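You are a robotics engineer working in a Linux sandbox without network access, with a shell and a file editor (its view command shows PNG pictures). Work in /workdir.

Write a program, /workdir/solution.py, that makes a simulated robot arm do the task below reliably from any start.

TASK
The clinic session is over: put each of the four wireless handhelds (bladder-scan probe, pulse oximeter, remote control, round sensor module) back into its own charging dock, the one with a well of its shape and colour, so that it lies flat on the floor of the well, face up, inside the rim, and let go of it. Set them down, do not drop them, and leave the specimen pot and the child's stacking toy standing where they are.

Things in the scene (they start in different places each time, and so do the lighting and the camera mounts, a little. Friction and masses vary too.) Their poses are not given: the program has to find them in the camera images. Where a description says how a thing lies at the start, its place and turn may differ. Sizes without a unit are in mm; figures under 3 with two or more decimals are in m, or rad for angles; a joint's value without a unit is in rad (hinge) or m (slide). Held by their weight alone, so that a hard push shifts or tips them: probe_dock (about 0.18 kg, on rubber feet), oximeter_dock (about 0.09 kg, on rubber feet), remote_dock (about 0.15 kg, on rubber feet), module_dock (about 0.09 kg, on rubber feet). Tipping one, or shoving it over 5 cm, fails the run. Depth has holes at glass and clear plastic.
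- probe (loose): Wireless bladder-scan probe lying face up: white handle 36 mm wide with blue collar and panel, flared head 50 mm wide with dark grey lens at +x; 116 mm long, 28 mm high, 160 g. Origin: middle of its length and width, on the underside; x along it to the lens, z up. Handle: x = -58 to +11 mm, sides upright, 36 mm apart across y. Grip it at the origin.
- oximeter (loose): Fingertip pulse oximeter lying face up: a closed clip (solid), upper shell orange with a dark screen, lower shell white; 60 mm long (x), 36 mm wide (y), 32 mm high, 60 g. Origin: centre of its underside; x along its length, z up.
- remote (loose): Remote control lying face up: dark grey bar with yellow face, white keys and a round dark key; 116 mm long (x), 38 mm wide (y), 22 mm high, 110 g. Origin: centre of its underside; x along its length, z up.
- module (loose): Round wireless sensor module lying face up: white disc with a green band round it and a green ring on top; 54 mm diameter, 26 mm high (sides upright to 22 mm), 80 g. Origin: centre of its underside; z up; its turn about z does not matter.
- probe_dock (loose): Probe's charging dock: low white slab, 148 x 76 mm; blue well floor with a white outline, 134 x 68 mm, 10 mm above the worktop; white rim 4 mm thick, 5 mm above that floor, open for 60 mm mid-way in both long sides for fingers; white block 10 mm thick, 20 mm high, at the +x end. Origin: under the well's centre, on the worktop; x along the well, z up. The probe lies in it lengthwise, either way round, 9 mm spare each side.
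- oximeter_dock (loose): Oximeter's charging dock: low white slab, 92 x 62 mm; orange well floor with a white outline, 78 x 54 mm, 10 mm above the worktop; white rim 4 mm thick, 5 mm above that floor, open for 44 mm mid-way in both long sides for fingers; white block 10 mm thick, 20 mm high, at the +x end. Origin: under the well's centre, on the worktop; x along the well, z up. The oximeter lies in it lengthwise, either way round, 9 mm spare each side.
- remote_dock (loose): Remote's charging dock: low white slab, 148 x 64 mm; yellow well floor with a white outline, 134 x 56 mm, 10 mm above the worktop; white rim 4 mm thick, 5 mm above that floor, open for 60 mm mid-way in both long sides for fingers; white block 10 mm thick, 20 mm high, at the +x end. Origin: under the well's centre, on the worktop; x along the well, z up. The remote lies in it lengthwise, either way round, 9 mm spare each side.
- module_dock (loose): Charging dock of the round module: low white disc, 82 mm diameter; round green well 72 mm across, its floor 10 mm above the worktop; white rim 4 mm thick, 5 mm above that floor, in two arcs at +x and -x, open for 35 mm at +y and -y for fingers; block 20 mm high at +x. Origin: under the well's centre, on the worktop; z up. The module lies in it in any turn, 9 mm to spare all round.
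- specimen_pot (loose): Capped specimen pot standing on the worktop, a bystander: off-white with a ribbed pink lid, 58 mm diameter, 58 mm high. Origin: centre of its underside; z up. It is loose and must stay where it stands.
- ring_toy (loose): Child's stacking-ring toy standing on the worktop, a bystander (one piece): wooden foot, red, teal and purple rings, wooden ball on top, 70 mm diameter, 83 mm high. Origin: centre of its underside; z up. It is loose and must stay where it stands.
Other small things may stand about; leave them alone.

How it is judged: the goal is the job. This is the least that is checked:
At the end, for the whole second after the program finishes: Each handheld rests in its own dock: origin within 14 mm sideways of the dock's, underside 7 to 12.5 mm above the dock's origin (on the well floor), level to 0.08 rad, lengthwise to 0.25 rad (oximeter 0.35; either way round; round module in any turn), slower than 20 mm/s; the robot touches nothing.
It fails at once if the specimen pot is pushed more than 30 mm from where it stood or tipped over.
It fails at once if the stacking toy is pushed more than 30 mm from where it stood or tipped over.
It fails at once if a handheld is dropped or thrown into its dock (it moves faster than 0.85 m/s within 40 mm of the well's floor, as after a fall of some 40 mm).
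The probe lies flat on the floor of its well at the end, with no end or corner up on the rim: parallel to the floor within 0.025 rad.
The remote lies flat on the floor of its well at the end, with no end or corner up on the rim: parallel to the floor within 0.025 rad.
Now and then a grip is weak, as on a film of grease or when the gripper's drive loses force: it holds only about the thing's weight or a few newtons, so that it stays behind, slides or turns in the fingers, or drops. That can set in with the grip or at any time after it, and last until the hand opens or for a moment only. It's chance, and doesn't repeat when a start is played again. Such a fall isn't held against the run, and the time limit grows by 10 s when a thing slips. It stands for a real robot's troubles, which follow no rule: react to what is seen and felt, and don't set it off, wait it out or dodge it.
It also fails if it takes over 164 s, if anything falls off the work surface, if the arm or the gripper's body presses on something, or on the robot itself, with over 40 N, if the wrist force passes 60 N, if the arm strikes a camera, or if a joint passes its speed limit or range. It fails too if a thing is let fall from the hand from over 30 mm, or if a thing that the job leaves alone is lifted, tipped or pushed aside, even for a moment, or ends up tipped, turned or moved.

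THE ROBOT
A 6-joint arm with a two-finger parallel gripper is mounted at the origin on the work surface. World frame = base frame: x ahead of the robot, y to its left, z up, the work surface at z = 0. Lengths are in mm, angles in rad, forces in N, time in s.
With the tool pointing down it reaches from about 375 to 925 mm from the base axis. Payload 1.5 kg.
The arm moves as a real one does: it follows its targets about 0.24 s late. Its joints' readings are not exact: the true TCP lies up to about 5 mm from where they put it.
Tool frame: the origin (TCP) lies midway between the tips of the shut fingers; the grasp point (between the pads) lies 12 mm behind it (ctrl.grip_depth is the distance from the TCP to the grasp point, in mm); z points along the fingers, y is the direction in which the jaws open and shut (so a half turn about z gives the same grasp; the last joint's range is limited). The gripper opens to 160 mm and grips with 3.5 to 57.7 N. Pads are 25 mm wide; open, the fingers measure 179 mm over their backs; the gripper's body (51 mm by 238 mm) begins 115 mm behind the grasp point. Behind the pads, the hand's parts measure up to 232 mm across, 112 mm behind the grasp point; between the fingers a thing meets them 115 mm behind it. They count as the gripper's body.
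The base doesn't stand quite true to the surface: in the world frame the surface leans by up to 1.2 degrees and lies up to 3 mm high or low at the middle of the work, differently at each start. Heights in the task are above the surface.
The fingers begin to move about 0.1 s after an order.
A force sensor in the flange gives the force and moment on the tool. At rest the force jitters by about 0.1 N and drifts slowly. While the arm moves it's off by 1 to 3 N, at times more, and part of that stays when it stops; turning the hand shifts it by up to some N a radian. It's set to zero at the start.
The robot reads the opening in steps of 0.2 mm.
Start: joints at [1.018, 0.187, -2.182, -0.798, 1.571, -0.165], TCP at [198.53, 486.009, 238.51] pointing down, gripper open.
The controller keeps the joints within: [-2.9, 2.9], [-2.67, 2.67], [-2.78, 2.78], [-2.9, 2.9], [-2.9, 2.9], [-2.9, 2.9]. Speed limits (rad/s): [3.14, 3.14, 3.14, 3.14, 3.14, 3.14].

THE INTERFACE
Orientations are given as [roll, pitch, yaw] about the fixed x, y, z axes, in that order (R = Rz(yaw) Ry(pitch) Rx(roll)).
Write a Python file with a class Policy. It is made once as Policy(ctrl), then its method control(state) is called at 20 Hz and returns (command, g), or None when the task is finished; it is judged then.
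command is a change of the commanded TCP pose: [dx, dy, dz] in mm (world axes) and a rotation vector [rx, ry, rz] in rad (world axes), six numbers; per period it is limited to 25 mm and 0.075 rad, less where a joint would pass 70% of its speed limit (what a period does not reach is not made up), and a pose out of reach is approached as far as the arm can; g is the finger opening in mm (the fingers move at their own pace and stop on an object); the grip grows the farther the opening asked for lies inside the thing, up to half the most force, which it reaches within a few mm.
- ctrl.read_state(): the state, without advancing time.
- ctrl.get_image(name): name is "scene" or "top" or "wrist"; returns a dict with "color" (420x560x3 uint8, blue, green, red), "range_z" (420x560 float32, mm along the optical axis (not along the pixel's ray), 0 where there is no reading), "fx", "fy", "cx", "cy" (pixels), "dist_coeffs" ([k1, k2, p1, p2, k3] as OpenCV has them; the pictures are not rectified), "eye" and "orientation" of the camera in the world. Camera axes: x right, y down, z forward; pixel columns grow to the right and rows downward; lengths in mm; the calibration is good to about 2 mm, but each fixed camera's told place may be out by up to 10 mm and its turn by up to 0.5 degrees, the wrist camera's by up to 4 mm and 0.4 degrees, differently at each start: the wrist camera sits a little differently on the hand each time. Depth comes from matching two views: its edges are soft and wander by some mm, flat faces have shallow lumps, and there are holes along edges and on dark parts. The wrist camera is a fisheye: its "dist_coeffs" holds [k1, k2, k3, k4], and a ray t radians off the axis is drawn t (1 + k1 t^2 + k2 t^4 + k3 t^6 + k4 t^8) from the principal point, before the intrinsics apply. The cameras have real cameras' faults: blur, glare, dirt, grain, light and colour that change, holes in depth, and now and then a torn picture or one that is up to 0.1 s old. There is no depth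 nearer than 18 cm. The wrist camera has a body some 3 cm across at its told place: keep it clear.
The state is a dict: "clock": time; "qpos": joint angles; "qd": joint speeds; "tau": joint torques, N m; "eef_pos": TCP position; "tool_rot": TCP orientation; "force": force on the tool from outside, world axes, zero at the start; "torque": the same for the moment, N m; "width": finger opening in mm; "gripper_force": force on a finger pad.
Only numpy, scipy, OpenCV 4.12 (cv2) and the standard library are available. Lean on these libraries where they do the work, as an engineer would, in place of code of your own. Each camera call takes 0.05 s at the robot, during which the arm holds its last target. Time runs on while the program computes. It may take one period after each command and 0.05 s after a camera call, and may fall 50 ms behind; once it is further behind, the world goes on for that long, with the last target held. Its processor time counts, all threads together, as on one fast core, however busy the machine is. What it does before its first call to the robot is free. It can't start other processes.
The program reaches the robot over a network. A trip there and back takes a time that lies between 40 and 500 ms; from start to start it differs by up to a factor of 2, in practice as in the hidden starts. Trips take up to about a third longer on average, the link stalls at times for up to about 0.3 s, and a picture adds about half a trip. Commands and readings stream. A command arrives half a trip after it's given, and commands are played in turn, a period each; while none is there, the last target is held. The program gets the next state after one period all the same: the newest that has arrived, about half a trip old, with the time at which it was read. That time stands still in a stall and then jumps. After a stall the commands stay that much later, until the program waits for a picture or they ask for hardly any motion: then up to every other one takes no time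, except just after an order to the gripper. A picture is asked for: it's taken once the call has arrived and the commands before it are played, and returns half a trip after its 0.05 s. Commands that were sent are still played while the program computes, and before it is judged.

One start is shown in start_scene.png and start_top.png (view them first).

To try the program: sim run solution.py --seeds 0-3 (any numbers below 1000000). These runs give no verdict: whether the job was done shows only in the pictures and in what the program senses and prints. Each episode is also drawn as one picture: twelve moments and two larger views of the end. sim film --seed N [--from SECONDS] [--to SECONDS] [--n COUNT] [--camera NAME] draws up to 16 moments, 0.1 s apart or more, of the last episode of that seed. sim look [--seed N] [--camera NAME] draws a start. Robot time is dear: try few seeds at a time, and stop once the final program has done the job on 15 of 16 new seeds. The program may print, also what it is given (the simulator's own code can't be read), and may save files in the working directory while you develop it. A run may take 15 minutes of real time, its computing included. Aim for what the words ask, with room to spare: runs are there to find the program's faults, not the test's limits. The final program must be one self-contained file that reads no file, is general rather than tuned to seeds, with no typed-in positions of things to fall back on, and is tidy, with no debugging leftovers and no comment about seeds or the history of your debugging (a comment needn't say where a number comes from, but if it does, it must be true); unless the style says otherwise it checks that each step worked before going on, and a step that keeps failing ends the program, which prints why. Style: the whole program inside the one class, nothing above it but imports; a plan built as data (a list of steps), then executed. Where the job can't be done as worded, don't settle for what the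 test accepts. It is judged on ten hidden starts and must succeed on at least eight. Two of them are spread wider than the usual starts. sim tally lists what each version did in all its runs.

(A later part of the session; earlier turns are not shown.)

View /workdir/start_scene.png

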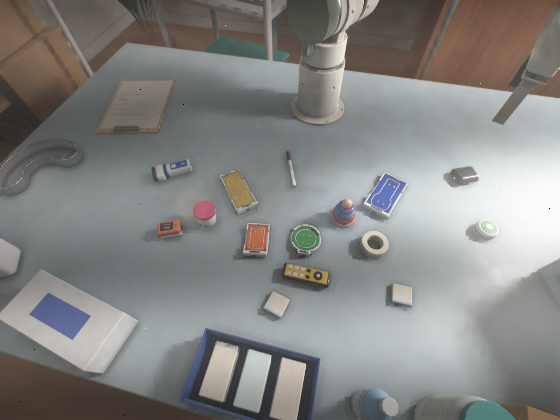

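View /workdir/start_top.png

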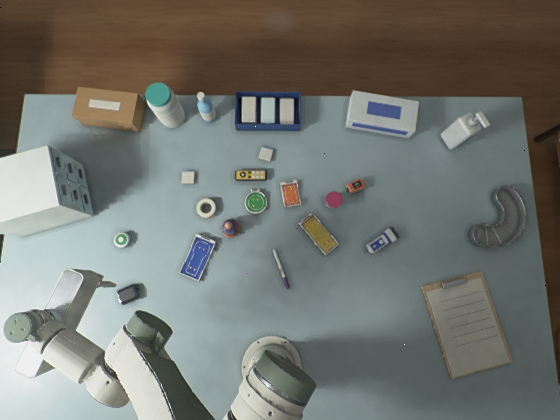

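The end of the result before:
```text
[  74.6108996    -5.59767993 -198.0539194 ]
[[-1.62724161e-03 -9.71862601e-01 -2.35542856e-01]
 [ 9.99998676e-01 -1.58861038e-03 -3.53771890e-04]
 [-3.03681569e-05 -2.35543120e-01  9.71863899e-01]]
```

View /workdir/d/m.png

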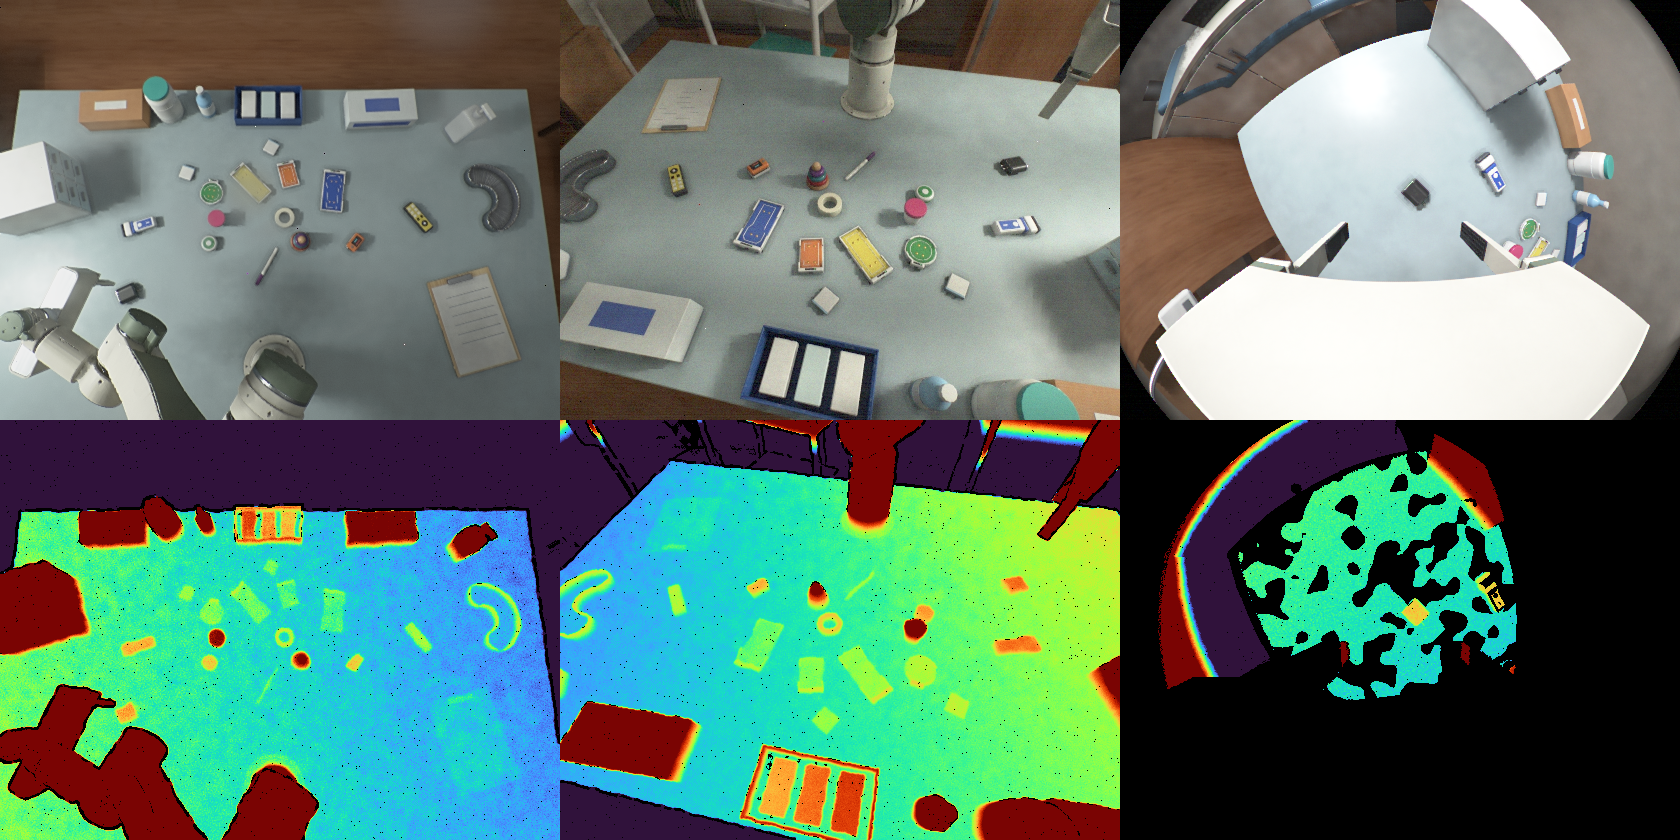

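```bash
cd /workdir; cat > crude.py <<'E'
import numpy as np, cv2, pickle, time
from scipy.spatial.transform import Rotation as Ro
def cloud(im,fish=False):
    K=np.array([[im['fx'],0,im['cx']],[0,im['fy'],im['cy']],[0,0,1]])
    uv=np.dstack(np.meshgrid(np.arange(560.),np.arange(420.))).reshape(-1,1,2)
    xy=(cv2.fisheye.undistortPoints(uv,K,im['dist_coeffs']) if fish else cv2.undistortPoints(uv,K,im['dist_coeffs'])).reshape(420,560,2)
    P=np.dstack([xy,np.ones((420,560))])*im['range_z'][...,None]
    return P@Ro.from_euler('xyz',im['orientation']).as_matrix().T+im['eye']
def blobs(im):
    P=cloud(im); ok=(im['range_z']>0)&(P[...,0]>200)&(P[...,0]<740)&(abs(P[...,1])<560)
    Q=P[ok]; m=abs(Q[:,2])<30
    for t in(10,5,3,3):
        A=np.c_[Q[:,:2],np.ones(len(Q))]; c=np.linalg.lstsq(A[m],Q[m,2],rcond=None)[0]; m=abs(A@c-Q[:,2])<t
    H=P[...,2]-P[...,:2]@c[:2]-c[2]
    M=cv2.morphologyEx((ok&(H>5)).astype('u1'),cv2.MORPH_CLOSE,np.ones((2,2)));M=cv2.morphologyEx(M,cv2.MORPH_OPEN,np.ones((3,3)))
    n,L=cv2.connectedComponents(M); hsv=cv2.cvtColor(im['color'],cv2.COLOR_BGR2HSV); out=[]
    for i in range(1,n):
        m=(L==i)&ok
        if m.sum()<100: continue
        h=np.median(H[m]); (x,y),(a,b),t=cv2.minAreaRect(P[m][:,:2].astype('f4'))
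        if b>a:a,b,t=b,a,t+90
        if h>40 or a>190 or (hsv[m][:,1]>90).mean()<.08: continue
        out.append((x,y,np.radians(t),a,b,h))
    return out,c
E
cat crude.py > collect.py; cat >> collect.py <<'E'
class Policy:
    def __init__(s,c): s.c=c; s.g=160; s.gen=s.run(); s.log=[]; s.out=[]
    def control(s,st):
        s.st=st
        try: cmd=next(s.gen)
        except StopIteration: return None
        s.log.append((st,s.p.copy()))
        return cmd,s.g
    def move(s,p,yaw,v=300):
        R=Ro.from_euler('xyz',[np.pi,0,yaw]); d=np.array(p)-s.p; r=(R*s.R.inv()).as_rotvec()
        n=int(max(np.linalg.norm(d)/v*1.6,np.linalg.norm(r)/1.1*1.6,.3)*20)+1
        u=np.diff((1-np.cos(np.linspace(0,np.pi,n+1)))/2)
        for k in u:
            s.p=s.p+d*k
            yield np.r_[d*k,r*k]
        s.R=R
    def wait(s,t):
        for i in range(int(t*20)): yield np.zeros(6)
    def snap(s,n,tag):
        im=s.c.get_image(n); s.out.append((tag,n,im,s.c.read_state(),s.p.copy())); return im
    def run(s):
        s.p=s.st['eef_pos'].copy(); s.R=Ro.from_euler('xyz',s.st['tool_rot'])
        top=s.snap('top','start'); s.snap('scene','start'); s.snap('wrist','start')
        B,c=blobs(top); print(np.round(B,1),c)
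        s.g=80
        for i,b in enumerate(sorted(B,key=lambda b:-np.arctan2(b[1],b[0]))):
            az=np.arctan2(b[1],b[0]); yaw=az+(b[2]-az+np.pi/2)%np.pi-np.pi/2
            if b[3]<1.2*b[4]: yaw=az
            yield from s.move([b[0],b[1],110],yaw); yield from s.wait(.7)
            s.snap('wrist',('hi',b))
            print(np.round(s.st['eef_pos']-s.p,2),np.round(s.st['qpos'],2),np.round(s.st['force'],1))
            yield from s.move([b[0],b[1],55],yaw); yield from s.wait(.7)
            s.snap('wrist',('lo',b))
            if i==3: s.snap('top','mid'); s.snap('scene','mid')
            yield from s.move([b[0],b[1],110],yaw)
        pickle.dump((s.out,s.log),open('/workdir/d/c_%d.pkl'%(int(top['eye'][0]*1000)%100000),'wb'))
E
time sim run collect.py --seeds 0-2; ls d pics
```

```text
seed 0: ran (29.77 s, 0.1 s of it while the program computed)
  peaks (forces smoothed over 0.04 s; joint_speed as a share of its limit): {'wrist_N': 2.31, 'joint_speed': 0.37}
  printed:
    [[ 6.506e+02 -5.320e+01  2.000e-01  1.042e+02  6.850e+01  9.300e+00]
     [ 5.840e+02 -2.123e+02  3.100e+00  1.561e+02  8.810e+01  1.050e+01]
     [ 5.865e+02  2.144e+02  2.800e+00  9.520e+01  7.990e+01  9.600e+00]
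     [ 4.872e+02 -5.041e+02  6.000e-01  1.224e+02  5.190e+01  2.040e+01]
     [ 4.640e+02  4.662e+02  1.900e+00  1.188e+02  5.060e+01  2.450e+01]
     [ 4.032e+02 -2.781e+02  2.600e+00  6.830e+01  4.980e+01  2.730e+01]] [-1.87183589e-03  1.29186130e-02  9.03603874e+00]
    [2.33 5.41 7.43] [ 0.65  0.67 -1.88 -0.99  1.59 -1.21] [-4.1 -0.6 -0.3]
    [3.02 5.81 7.4 ] [ 0.22  0.63 -2.   -1.08  1.57 -0.13] [ 3.2 -2.1  0. ]
    [3.07 6.57 7.37] [-0.21  0.66 -1.91 -1.02  1.58 -0.44] [ 3.9 -2.7  0. ]
    [3.76 6.6  7.33] [-0.48  0.62 -2.02 -1.09  1.58 -0.39] [ 4.2 -3.9 -0.2]
    [4.38 5.67 7.46] [-0.77  0.48 -2.43 -1.35  1.57 -0.19] [ 3.9 -7.  -0.1]
    [2.8  6.39 6.41] [-0.92  0.73 -1.75 -0.91  1.59 -1.56] [ 2.4 -1.1  0.3]
seed 1: ran (36.89 s, 0.09 s of it while the program computed)
  peaks (forces smoothed over 0.04 s; joint_speed as a share of its limit): {'wrist_N': 2.35, 'joint_speed': 0.44}
  printed:
    [[ 6.804e+02 -5.800e+01  2.800e+00  1.477e+02  7.410e+01  9.700e+00]
     [ 6.326e+02  1.494e+02  2.000e+00  7.310e+01  4.410e+01  2.650e+01]
     [ 5.011e+02 -5.170e+01  8.000e-01  1.088e+02  7.250e+01  9.600e+00]
     [ 4.866e+02  4.446e+02  1.300e+00  1.250e+02  4.350e+01  2.040e+01]
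     [ 4.363e+02  1.389e+02  2.800e+00  1.554e+02  9.220e+01  1.040e+01]
     [ 4.131e+02 -3.340e+02  1.000e-01  1.221e+02  6.220e+01  2.420e+01]
     [ 4.086e+02 -4.555e+02  1.700e+00  9.510e+01  8.520e+01  1.020e+01]
     [ 2.666e+02  3.335e+02  1.500e+00  5.440e+01  5.440e+01  2.310e+01]] [-1.96151703e-02  6.52370831e-03  9.66329866e+00]
    [3.5  6.11 8.09] [ 0.7   0.43 -2.6  -1.48  1.57 -0.2 ] [-1.3 -0.6 -0.7]
    [2.28 4.87 7.03] [ 0.61  0.68 -1.88 -1.    1.58 -0.72] [ 0.4  0.5 -0.6]
    [3.54 5.69 7.47] [ 0.14  0.45 -2.51 -1.4   1.56  0.49] [-4.8  0.5 -0.7]
    [2.38 5.4  7.01] [ 0.11  0.66 -1.9  -0.99  1.55  1.29] [-6.5  3.9 -0.4]
    [3.09 6.16 7.27] [-0.2   0.71 -1.81 -0.96  1.56  0.18] [-4.8  1.1 -0.6]
    [3.8  5.31 7.5 ] [-0.27  0.49 -2.37 -1.3   1.59 -1.06] [-1.1 -0.5 -0.5]
    [3.69 6.16 7.35] [-0.84  0.51 -2.31 -1.26  1.58 -0.91] [-3.9  0.2 -0.6]
    [3.36 5.94 7.1 ] [-0.97  0.61 -2.06 -1.11  1.57 -0.13] [-5.8  2.3 -0.3]
seed 2: ran (46.04 s, 0.06 s of it while the program computed)
  peaks (forces smoothed over 0.04 s; joint_speed as a share of its limit): {'wrist_N': 2.19, 'joint_speed': 0.38}
  printed:
    [[ 6.525e+02  5.540e+01  2.600e+00  7.340e+01  6.090e+01  3.640e+01]
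     [ 6.577e+02  2.249e+02  1.100e+00  6.290e+01  5.020e+01  2.620e+01]
     [ 6.571e+02 -1.079e+02  1.600e+00  5.980e+01  5.410e+01  2.260e+01]
     [ 5.298e+02 -2.300e+00  3.000e-01  1.540e+02  7.400e+01  9.000e+00]
     [ 4.878e+02  4.271e+02  2.700e+00  1.568e+02  8.300e+01  1.020e+01]
     [ 5.166e+02 -3.111e+02  3.100e+00  9.020e+01  8.130e+01  9.900e+00]
     [ 4.616e+02 -1.449e+02  4.000e-01  1.083e+02  7.360e+01  1.050e+01]
     [ 3.726e+02  2.474e+02  2.700e+00  1.199e+02  6.330e+01  2.440e+01]
     [ 3.468e+02 -3.286e+02  2.500e+00  1.211e+02  5.550e+01  2.020e+01]] [ 0.00732035  0.01575112 -2.74910202]
    [2.48 5.12 4.88] [ 0.6   0.67 -1.9  -1.    1.56  1.07] [-1.9 -0.5  0.4]
    [4.3  6.17 5.06] [ 0.41  0.45 -2.53 -1.41  1.56  0.88] [-1.7 -1.  -0.3]
    [1.52 4.85 3.27] [ 0.21  0.73 -1.76 -0.93  1.58 -0.93] [-0.3  0.1 -0.4]
    [2.93 5.28 4.62] [-0.04  0.67 -1.89 -1.01  1.56  0.53] [-2.2 -0.1 -0.3]
    [3.99 5.23 4.97] [-0.16  0.52 -2.29 -1.26  1.57 -0.44] [-0.5 -0.6 -0.5]
    [1.1  6.32 3.73] [-0.28  0.69 -1.87 -1.    1.57 -0.12] [-2.  -0.7  0.2]
    [5.24 4.7  5.31] [-0.47  0.48 -2.43 -1.35  1.58 -0.87] [-0.5 -1.1 -0.3]
    [2.38 6.16 4.04] [-0.68  0.6  -2.08 -1.12  1.57 -0.14] [-2.3 -0.4  0.4]
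    [4.99 4.67 4.88] [-0.93  0.47 -2.46 -1.38  1.57 -0.3 ] [-2.  -0.4 -0.1]
seed 0 drawn, picture: /workdir/pics/film_4_0.png
seed 1 drawn, picture: /workdir/pics/film_4_1.png
seed 2 drawn, picture: /workdir/pics/film_4_2.png
3 run
d:
c_82400.pkl
c_93010.pkl
c_94846.pkl
first.pkl
m.png

pics:
film_4_0.png
film_4_1.png
film_4_2.png
look_1.png
look_2.png
look_3.png
look_4.png
look_5.png
look_6.png
look_7.png

real	1m1.919s
user	0m0.029s
sys	0m0.005s
```

```bash
cd /workdir; cat > a1.py <<'E'
import pickle,cv2,numpy as np,glob
rows=[]
for f in sorted(glob.glob('d/c_*.pkl')):
    out,log=pickle.load(open(f,'rb'))
    w=[o for o in out if o[1]=='wrist' and o[0][0]=='lo']
    r=[cv2.resize(o[2]['color'][150:300,200:360],None,fx=1.3,fy=1.3,interpolation=cv2.INTER_CUBIC) for o in w]
    while len(r)<9:r.append(r[0]*0)
    rows.append(np.hstack(r))
    w=[o for o in out if o[1]=='wrist' and o[0][0]=='hi']
    r=[cv2.resize(o[2]['color'][150:300,200:360],None,fx=1.3,fy=1.3,interpolation=cv2.INTER_CUBIC) for o in w]
    while len(r)<9:r.append(r[0]*0)
    rows.append(np.hstack(r))
    print(f)
    for st,p in log[:30:3]+log[30:70:2]: print(round(st['clock'],2),np.round(st['eef_pos'],1),np.round(p,1),np.round(st['tool_rot'],4),st['width'])
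cv2.imwrite('d/m.png',np.vstack(rows))
E
python3 a1.py
```

View /workdir/d/m.png

View /workdir/pics/film_4_1.png

```text
d/c_82400.pkl
0.0 [195.5 481.1 233.8] [195.8 481.1 233.7] [-3.1393  0.0137  1.183 ] 160.024
1.56 [195.5 481.1 233.8] [200.3 480.2 231.8] [-3.1393  0.0136  1.183 ] 160.024
1.7 [195.5 481.1 233.8] [210.  478.4 227.7] [-3.1393  0.0136  1.183 ] 160.024
1.85 [195.5 481.1 233.8] [224.5 475.8 221.5] [-3.1393  0.0136  1.183 ] 156.65
2.01 [197.6 482.6 235.3] [243.4 472.3 213.5] [-3.1401  0.008   1.1742] 127.971
2.15 [204.  483.8 235. ] [265.9 468.1 204. ] [-3.1411e+00  2.3000e-03  1.1447e+00] 99.533
2.29 [214.  482.5 231.2] [291.2 463.4 193.3] [3.1413e+00 1.2000e-03 1.0913e+00] 81.458
2.45 [229.4 479.9 224.7] [318.3 458.4 181.8] [3.1406e+00 8.0000e-04 1.0044e+00] 80.012
2.6 [248.2 476.5 216.7] [346.3 453.2 169.9] [3.1397e+00 3.0000e-04 8.9770e-01] 80.012
2.76 [271.9 472.3 206.6] [374.2 448.1 158.1] [ 3.1387e+00 -5.0000e-04  7.6340e-01] 80.012
2.91 [297.1 467.7 195.8] [400.8 443.1 146.8] [ 3.1377e+00 -1.4000e-03  6.2040e-01] 80.012
3.0 [313.4 464.7 188.8] [417.4 440.1 139.8] [ 3.1371e+00 -2.0000e-03  5.2780e-01] 80.012
3.09 [330.1 461.6 181.6] [432.8 437.2 133.3] [ 3.1366e+00 -2.7000e-03  4.3270e-01] 80.012
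3.2 [350.2 457.9 173. ] [446.6 434.7 127.4] [ 3.136  -0.0036  0.3191] 80.012
3.29 [367.  454.7 165.7] [458.8 432.4 122.3] [ 3.1356 -0.0044  0.2233] 80.012
3.4 [386.5 451.  157.2] [469.  430.5 118. ] [ 3.1352 -0.0054  0.1125] 80.012
3.51 [405.2 447.5 149.1] [477.1 429.  114.5] [ 3.1349 -0.0063  0.0063] 80.012
3.6 [420.1 444.6 142.6] [483.  427.9 112. ] [ 3.1347 -0.0071 -0.0785] 80.012
3.7 [435.2 441.7 136. ] [486.6 427.3 110.5] [ 3.1345 -0.0079 -0.1641] 80.012
3.8 [448.8 439.  130. ] [487.8 427.1 110. ] [ 3.1345 -0.0087 -0.2413] 80.012
3.9 [460.6 436.7 124.8] [487.8 427.1 110. ] [ 3.1344 -0.0094 -0.3087] 80.012
4.01 [471.4 434.6 120.1] [487.8 427.1 110. ] [ 3.1347 -0.0101 -0.3695] 80.012
4.1 [478.6 433.3 117.1] [487.8 427.1 110. ] [ 3.1352 -0.0109 -0.4102] 80.012
4.21 [484.8 432.2 114.7] [487.8 427.1 110. ] [ 3.136  -0.0117 -0.4446] 80.012
4.31 [488.1 432.  114.4] [487.8 427.1 110. ] [ 3.1377 -0.0126 -0.4627] 80.012
4.41 [489.5 432.1 114.6] [487.8 427.1 110. ] [ 3.1388 -0.0132 -0.4713] 80.012
4.5 [490.1 432.2 114.8] [487.8 427.1 110. ] [ 3.1393 -0.0135 -0.4748] 80.012
5.1 [490.8 432.  114.7] [487.8 427.1  99.6] [ 3.1393 -0.0137 -0.4782] 80.012
5.2 [490.8 432.  114.7] [487.8 427.1  76.4] [ 3.1393 -0.0136 -0.4783] 80.012
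5.3 [490.8 431.9 114.7] [487.8 427.1  57.7] [ 3.1393 -0.0136 -0.4783] 80.012
d/c_93010.pkl
0.0 [195.1 480.7 231.1] [195.5 479.9 230.5] [-3.1383  0.0189  1.1832] 160.024
1.09 [195.  480.6 231. ] [200.8 469.  221.5] [-3.1382  0.0193  1.1832] 160.024
1.24 [195.  480.6 231. ] [211.5 446.9 203.3] [-3.1382  0.0192  1.1832] 158.578
1.39 [197.7 481.  232.2] [225.8 417.6 179.2] [-3.1396  0.0093  1.1789] 133.032
1.54 [204.6 471.5 225.9] [240.9 386.4 153.5] [-3.1413e+00  2.0000e-04  1.1566e+00] 102.907
1.68 [214.5 452.4 210.1] [254.3 358.9 130.9] [ 3.1411e+00 -3.1000e-03  1.1186e+00] 81.94
1.84 [229.2 423.9 186. ] [263.4 340.2 115.5] [ 3.1401 -0.0065  1.062 ] 80.012
1.99 [243.9 394.4 161.3] [266.6 333.5 110. ] [ 3.1393 -0.0094  1.0044] 80.012
2.14 [256.5 367.8 139.4] [266.6 333.5 110. ] [ 3.1387 -0.011   0.9528] 80.012
2.29 [264.8 349.  124.4] [266.6 333.5 110. ] [ 3.1385 -0.0113  0.9165] 80.012
2.44 [268.5 341.2 118.5] [266.6 333.5 110. ] [ 3.1385 -0.0136  0.901 ] 80.012
2.54 [269.8 340.3 118.3] [266.6 333.5 110. ] [ 3.1382 -0.0178  0.8984] 80.012
2.64 [270.1 339.9 118.2] [266.6 333.5 110. ] [ 3.138  -0.0196  0.8977] 80.012
2.74 [270.1 339.6 118.1] [266.6 333.5 107.3] [ 3.138  -0.02    0.8974] 80.012
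3.16 [270.1 339.  117.5] [266.6 333.5  88.6] [ 3.1383 -0.0191  0.8964] 80.012
3.26 [270.1 338.9 117.5] [266.6 333.5  65.4] [ 3.1383 -0.019   0.8964] 80.012
3.36 [270.2 339.  117.5] [266.6 333.5  55. ] [ 3.1381 -0.0196  0.8964] 80.012
3.46 [271.5 340.3 115.5] [266.6 333.5  55. ] [ 3.1369 -0.0258  0.8967] 80.012
3.56 [272.4 341.  104. ] [266.6 333.5  55. ] [ 3.1365 -0.0279  0.8966] 80.012
3.65 [271.6 340.1  86.6] [266.6 333.5  55. ] [ 3.1378 -0.0215  0.8962] 80.012
3.76 [269.8 338.4  70.4] [266.6 333.5  55. ] [ 3.1395 -0.0128  0.8958] 80.012
3.86 [269.8 338.4  64.6] [266.6 333.5  55. ] [ 3.1394 -0.0137  0.8959] 80.012
3.96 [270.4 339.   63.6] [266.6 333.5  55. ] [ 3.1386 -0.0178  0.896 ] 80.012
4.06 [270.7 339.3  63.7] [266.6 333.5  55. ] [ 3.138  -0.0204  0.896 ] 80.012
4.47 [270.3 338.9  62.7] [266.6 333.5  65.4] [ 3.1382 -0.0196  0.896 ] 80.012
4.57 [270.2 338.9  62.6] [266.6 333.5  88.6] [ 3.1382 -0.0193  0.896 ] 80.012
4.67 [270.2 338.8  62.5] [266.6 333.5 107.3] [ 3.1383 -0.0191  0.896 ] 80.012
4.77 [269.8 338.4  62.7] [267.4 333.9 110. ] [ 3.1387 -0.017   0.8958] 80.012
4.87 [268.3 337.1  68.5] [273.2 336.9 110. ] [ 3.1402 -0.01    0.8958] 80.012
4.97 [268.3 337.2  84.3] [284.7 342.7 110. ] [ 3.14   -0.0109  0.896 ] 80.012
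d/c_94846.pkl
0.0 [195.2 480.7 231.1] [195.9 480.6 230.8] [-3.1384  0.0189  1.183 ] 160.024
1.27 [195.2 480.6 231. ] [205.5 480.1 226.5] [-3.1383  0.0192  1.1831] 160.024
1.42 [195.2 480.6 231. ] [225.7 479.  217.3] [-3.1383  0.0192  1.1831] 160.024
1.57 [195.8 481.1 231.5] [254.9 477.5 204.2] [-3.1383  0.017   1.1873] 142.672
1.72 [205.1 484.3 233. ] [290.6 475.5 188.1] [-3.1404  0.0041  1.2067] 113.02900000000001
1.87 [221.6 483.7 226. ] [329.6 473.4 170.5] [-3.1402e+00  2.6000e-03  1.2479e+00] 84.591
2.02 [246.8 482.6 214.5] [368.6 471.3 153. ] [-3.1395e+00  1.1000e-03  1.3118e+00] 80.253
2.17 [279.3 481.1 199.7] [404.3 469.4 136.9] [-3.1385e+00 -8.0000e-04  1.3936e+00] 80.012
2.32 [316.2 479.2 182.7] [433.5 467.8 123.7] [-3.1375e+00 -3.0000e-03  1.4865e+00] 80.012
2.47 [354.5 477.  165. ] [453.8 466.7 114.6] [-3.1367 -0.0056  1.5826] 80.012
2.62 [390.8 474.7 148. ] [463.3 466.2 110.3] [-3.1361 -0.0082  1.6738] 80.012
2.72 [412.4 473.3 137.9] [464.  466.2 110. ] [-3.1358 -0.0099  1.7279] 80.012
2.82 [430.8 471.9 129.1] [464.  466.2 110. ] [-3.1357 -0.0114  1.7742] 80.012
2.92 [445.4 470.8 122.1] [464.  466.2 110. ] [-3.1357 -0.0126  1.8108] 80.012
3.02 [455.7 470.  117.3] [464.  466.2 110. ] [-3.1361 -0.0136  1.8365] 80.012
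3.12 [461.4 469.8 115.1] [464.  466.2 110. ] [-3.137  -0.0148  1.8517] 80.012
3.22 [464.3 470.7 116. ] [464.  466.2 110. ] [-3.1405 -0.0169  1.8601] 80.012
3.32 [465.7 471.4 117.1] [464.  466.2 110. ] [ 3.14   -0.0181  1.8641] 80.012
3.42 [466.3 471.6 117.4] [464.  466.2 107.3] [ 3.1391 -0.0186  1.8657] 80.012
3.9 [467.2 471.5 117.4] [464.  466.2  88.6] [ 3.1385 -0.0189  1.8661] 80.012
4.0 [467.2 471.5 117.4] [464.  466.2  65.4] [ 3.1384 -0.0189  1.8661] 80.012
4.1 [467.3 471.5 117.4] [464.  466.2  55. ] [ 3.1384 -0.0189  1.8661] 80.012
4.2 [467.9 472.  117.1] [464.  466.2  55. ] [ 3.1361 -0.0197  1.8662] 80.012
4.3 [469.9 473.6 111.9] [464.  466.2  55. ] [ 3.13   -0.0221  1.8664] 80.012
4.4 [469.  472.8  94.6] [464.  466.2  55. ] [ 3.1342 -0.0205  1.8661] 80.012
4.5 [466.8 471.   75.6] [464.  466.2  55. ] [-3.1406 -0.0173  1.8659] 80.012
4.6 [466.4 470.6  66.3] [464.  466.2  55. ] [-3.1394 -0.0168  1.8657] 80.012
4.7 [467.6 471.6  64.9] [464.  466.2  55. ] [ 3.1386 -0.0188  1.8659] 80.012
4.8 [468.2 472.   64.7] [464.  466.2  55. ] [ 3.1363 -0.0197  1.866 ] 80.012
5.28 [467.5 471.5  62.7] [464.  466.2  65.4] [ 3.138  -0.019   1.8659] 80.012
```

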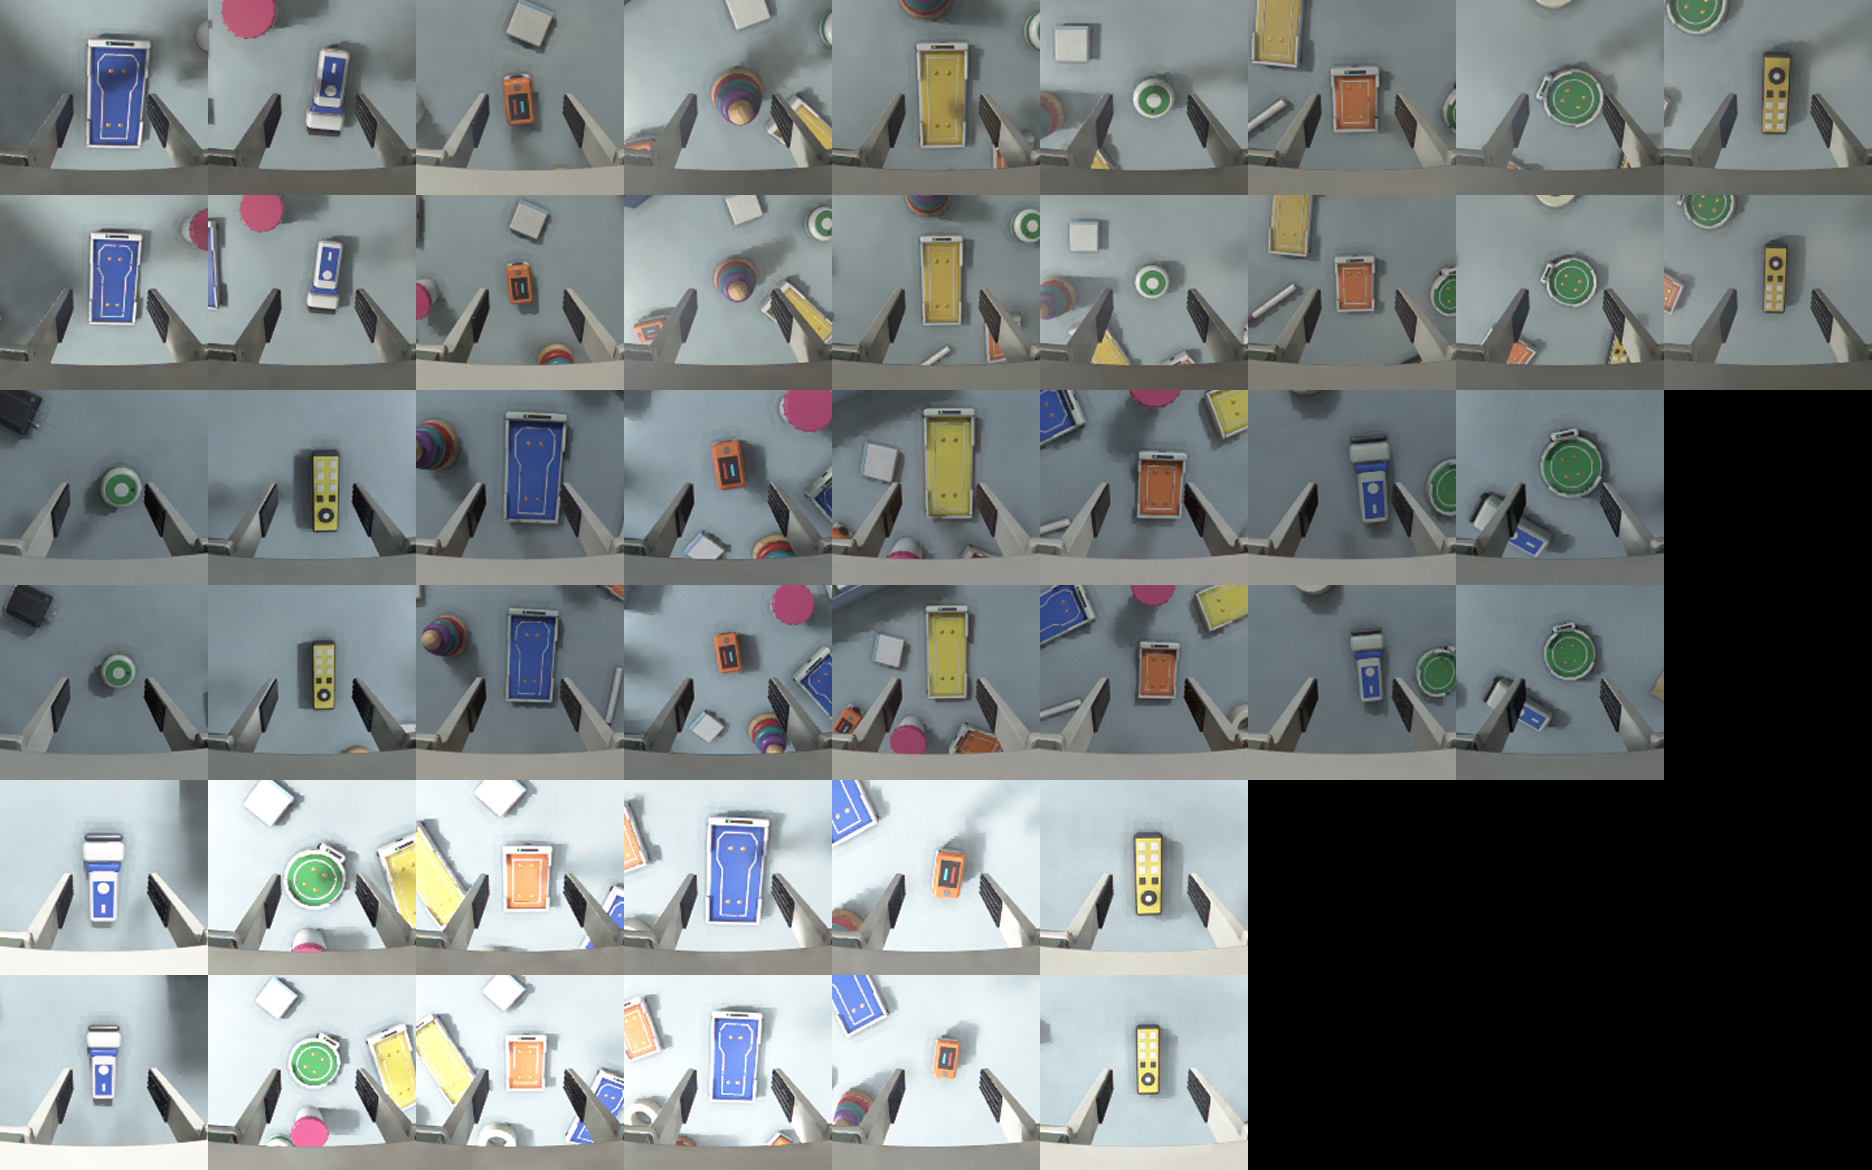

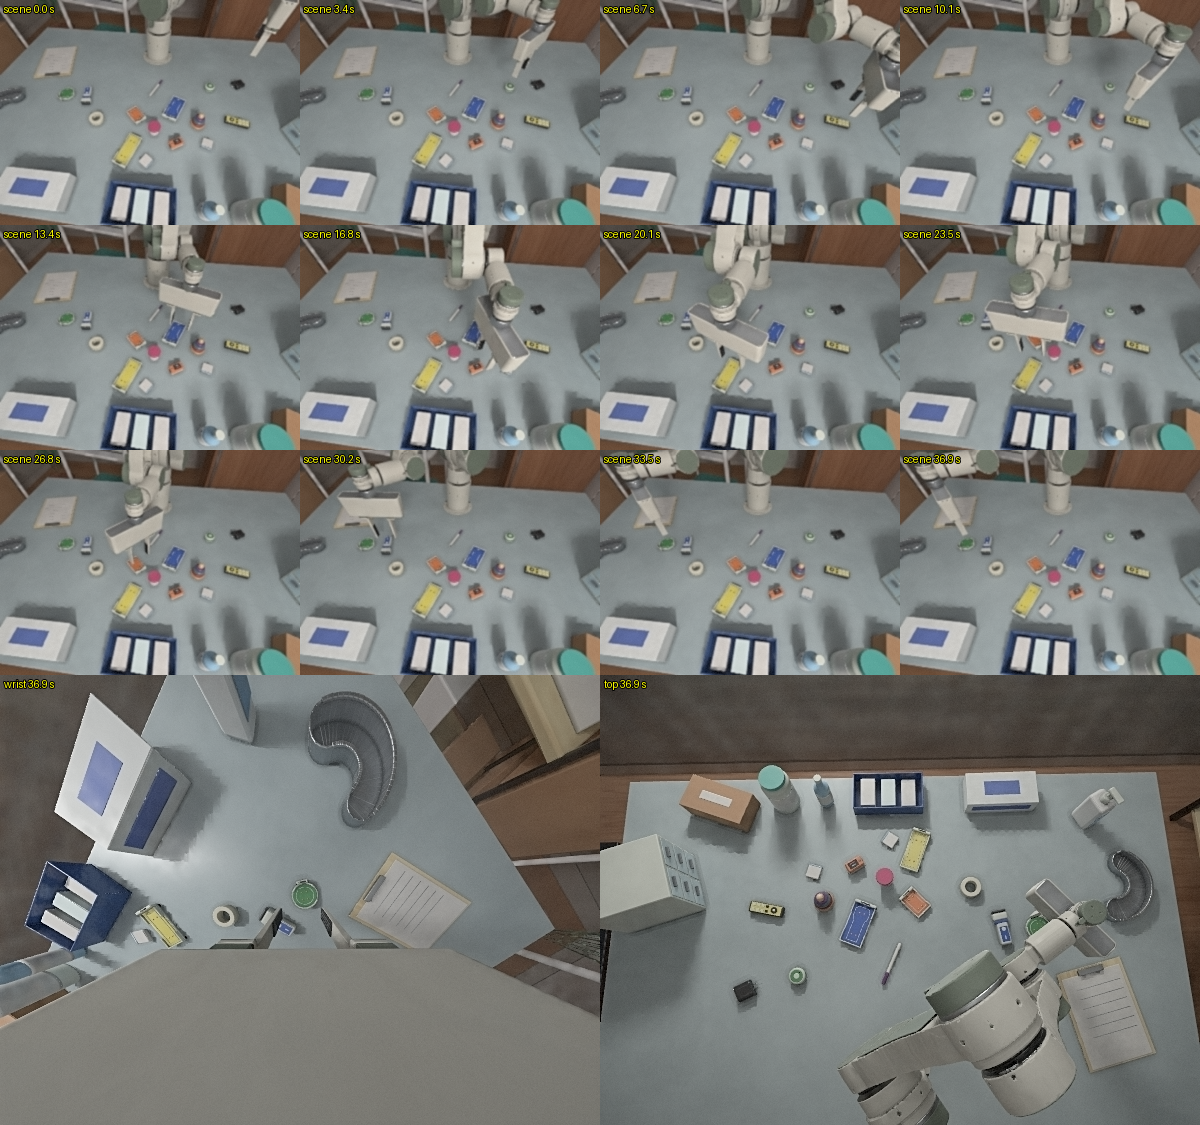

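```bash
cd /workdir; cat > a2.py <<'E'
import pickle,cv2,numpy as np,glob
from scipy.spatial.transform import Rotation as Ro
from crude import *
def proj(im,P):
    K=np.array([[im['fx'],0,im['cx']],[0,im['fy'],im['cy']],[0,0,1]])
    Q=(P.reshape(-1,3)-im['eye'])@Ro.from_euler('xyz',im['orientation']).as_matrix()
    return cv2.fisheye.distortPoints((Q[:,:2]/Q[:,2:])[None],K,im['dist_coeffs']).reshape(*P.shape[:-1],2).astype('f4')
rows=[]
for f in sorted(glob.glob('d/c_*.pkl')):
    out,log=pickle.load(open(f,'rb'))
    r=[]
    for tag,n,im,st,p in out:
        if n!='wrist' or tag[0]!='lo':continue
        b=tag[1]
        P=cloud(im,True);ok=(im['range_z']>0)&(np.linalg.norm(P[...,:2]-b[:2],axis=2)<200)
        Q=P[ok];m=abs(Q[:,2]-np.median(Q[:,2]))<8
        for t in(4,2,2):
            A=np.c_[Q[:,:2]-b[:2],np.ones(len(Q))]; c=np.linalg.lstsq(A[m],Q[m,2],rcond=None)[0]; m=abs(A@c-Q[:,2])<t
        Rt=Ro.from_euler('xyz',st['tool_rot']).as_matrix()
        print(np.round(b,1),np.round(c,4),m.sum(),np.std((A@c-Q[:,2])[m]).round(2),np.round(Rt.T@(im['eye']-st['eef_pos']),1))
        h=10 if b[5]<15 else b[5]+3
        yaw=st['tool_rot'][2]
        v,u=np.mgrid[90:-90:-1/3,55:-55:-1/3]
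        W=np.dstack([b[0]+v*np.cos(yaw)-u*np.sin(yaw),b[1]+v*np.sin(yaw)+u*np.cos(yaw),0*u+c[2]+h])
        o=cv2.remap(im['color'],proj(im,W),None,cv2.INTER_CUBIC)
        if b[5]<35:r.append(o)
    rows.append(r)
cv2.imwrite('d/m.png',np.vstack([np.hstack(rows[0][:6]),np.hstack(rows[0][6:]+rows[1][:4]),np.hstack(rows[2])]))
E
python3 a2.py
```

View /workdir/d/m.png

```text
[487.8 427.1   2.7 156.8  83.   10.2] [5.5000e-03 1.0100e-02 6.3606e+00] 20129 0.87 [  74.7   -5.7 -198.7]
[372.6 247.4   2.7 119.9  63.3  24.4] [0.0054 0.0098 2.3086] 19677 0.89 [  74.7   -5.7 -198.7]
[657.7 224.9   1.1  62.9  50.2  26.2] [0.0084 0.0114 4.3397] 21396 0.88 [  74.7   -5.5 -198.7]
[652.5  55.4   2.6  73.4  60.9  36.4] [0.0045 0.0086 1.7967] 19573 0.88 [  74.7   -5.6 -198.7]
[ 5.298e+02 -2.300e+00  3.000e-01  1.540e+02  7.400e+01  9.000e+00] [ 0.0064  0.0087 -0.0622] 17899 0.88 [  74.8   -5.5 -198.7]
[ 657.1 -107.9    1.6   59.8   54.1   22.6] [ 0.0051  0.0083 -0.4002] 20473 0.89 [  74.8   -5.6 -198.7]
[ 4.616e+02 -1.449e+02  4.000e-01  1.083e+02  7.360e+01  1.050e+01] [ 0.006   0.0086 -2.5683] 16937 0.88 [  74.7   -5.5 -198.7]
[ 516.6 -311.1    3.1   90.2   81.3    9.9] [ 2.8000e-03  7.9000e-03 -3.9714e+00] 20256 0.9 [  74.8   -5.6 -198.7]
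[ 346.8 -328.6    2.5  121.1   55.5   20.2] [ 1.7000e-03  8.3000e-03 -5.5212e+00] 19284 0.9 [  74.8   -5.5 -198.7]
[266.6 333.5   1.5  54.4  54.4  23.1] [-1.5900e-02 -1.3000e-03  2.2919e+00] 20537 0.88 [  74.8   -5.6 -198.6]
[486.6 444.6   1.3 125.   43.5  20.4] [-0.0163 -0.0025 -0.119 ] 21070 0.89 [  74.7   -5.5 -198.6]
[436.3 138.9   2.8 155.4  92.2  10.4] [-0.0153 -0.0008 -0.073 ] 16959 0.89 [  74.8   -5.6 -198.6]
[632.6 149.4   2.   73.1  44.1  26.5] [-1.3800e-02 -1.4000e-03 -2.2194e+00] 17756 0.89 [  74.7   -5.7 -198.6]
[680.4 -58.    2.8 147.7  74.1   9.7] [-1.5800e-02 -1.5000e-03 -2.7218e+00] 16789 0.9 [  74.7   -5.6 -198.6]
[501.1 -51.7   0.8 108.8  72.5   9.6] [-0.0174 -0.003  -0.7379] 15621 0.9 [  74.7   -5.5 -198.6]
[ 4.131e+02 -3.340e+02  1.000e-01  1.221e+02  6.220e+01  2.420e+01] [-0.0186 -0.0023  1.2452] 18559 0.89 [  74.7   -5.5 -198.6]
[ 408.6 -455.5    1.7   95.1   85.2   10.2] [-1.790e-02 -1.600e-03  2.023e+00] 20588 0.89 [  74.7   -5.6 -198.6]
[464.  466.2   1.9 118.8  50.6  24.5] [-2.8000e-03  8.2000e-03  9.5363e+00] 17128 0.87 [  74.7   -5.5 -198.6]
[586.5 214.4   2.8  95.2  79.9   9.6] [-1.5000e-03  1.4000e-02  6.5358e+00] 11602 0.88 [  74.8   -5.6 -198.6]
[ 6.506e+02 -5.320e+01  2.000e-01  1.042e+02  6.850e+01  9.300e+00] [-1.2000e-03  1.3900e-02  3.5758e+00] 16131 0.89 [  74.7   -5.5 -198.6]
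[ 584.  -212.3    3.1  156.1   88.1   10.5] [-2.0000e-04  1.4000e-02  1.6917e+00] 18026 0.89 [  74.9   -5.5 -199.1]
[ 403.2 -278.1    2.6   68.3   49.8   27.3] [0.0016 0.0132 0.2777] 19988 0.89 [  74.8   -5.6 -198.6]
[ 487.2 -504.1    0.6  122.4   51.9   20.4] [-0.0048  0.0124 -1.0522] 20916 0.89 [  74.7   -5.5 -198.5]
```

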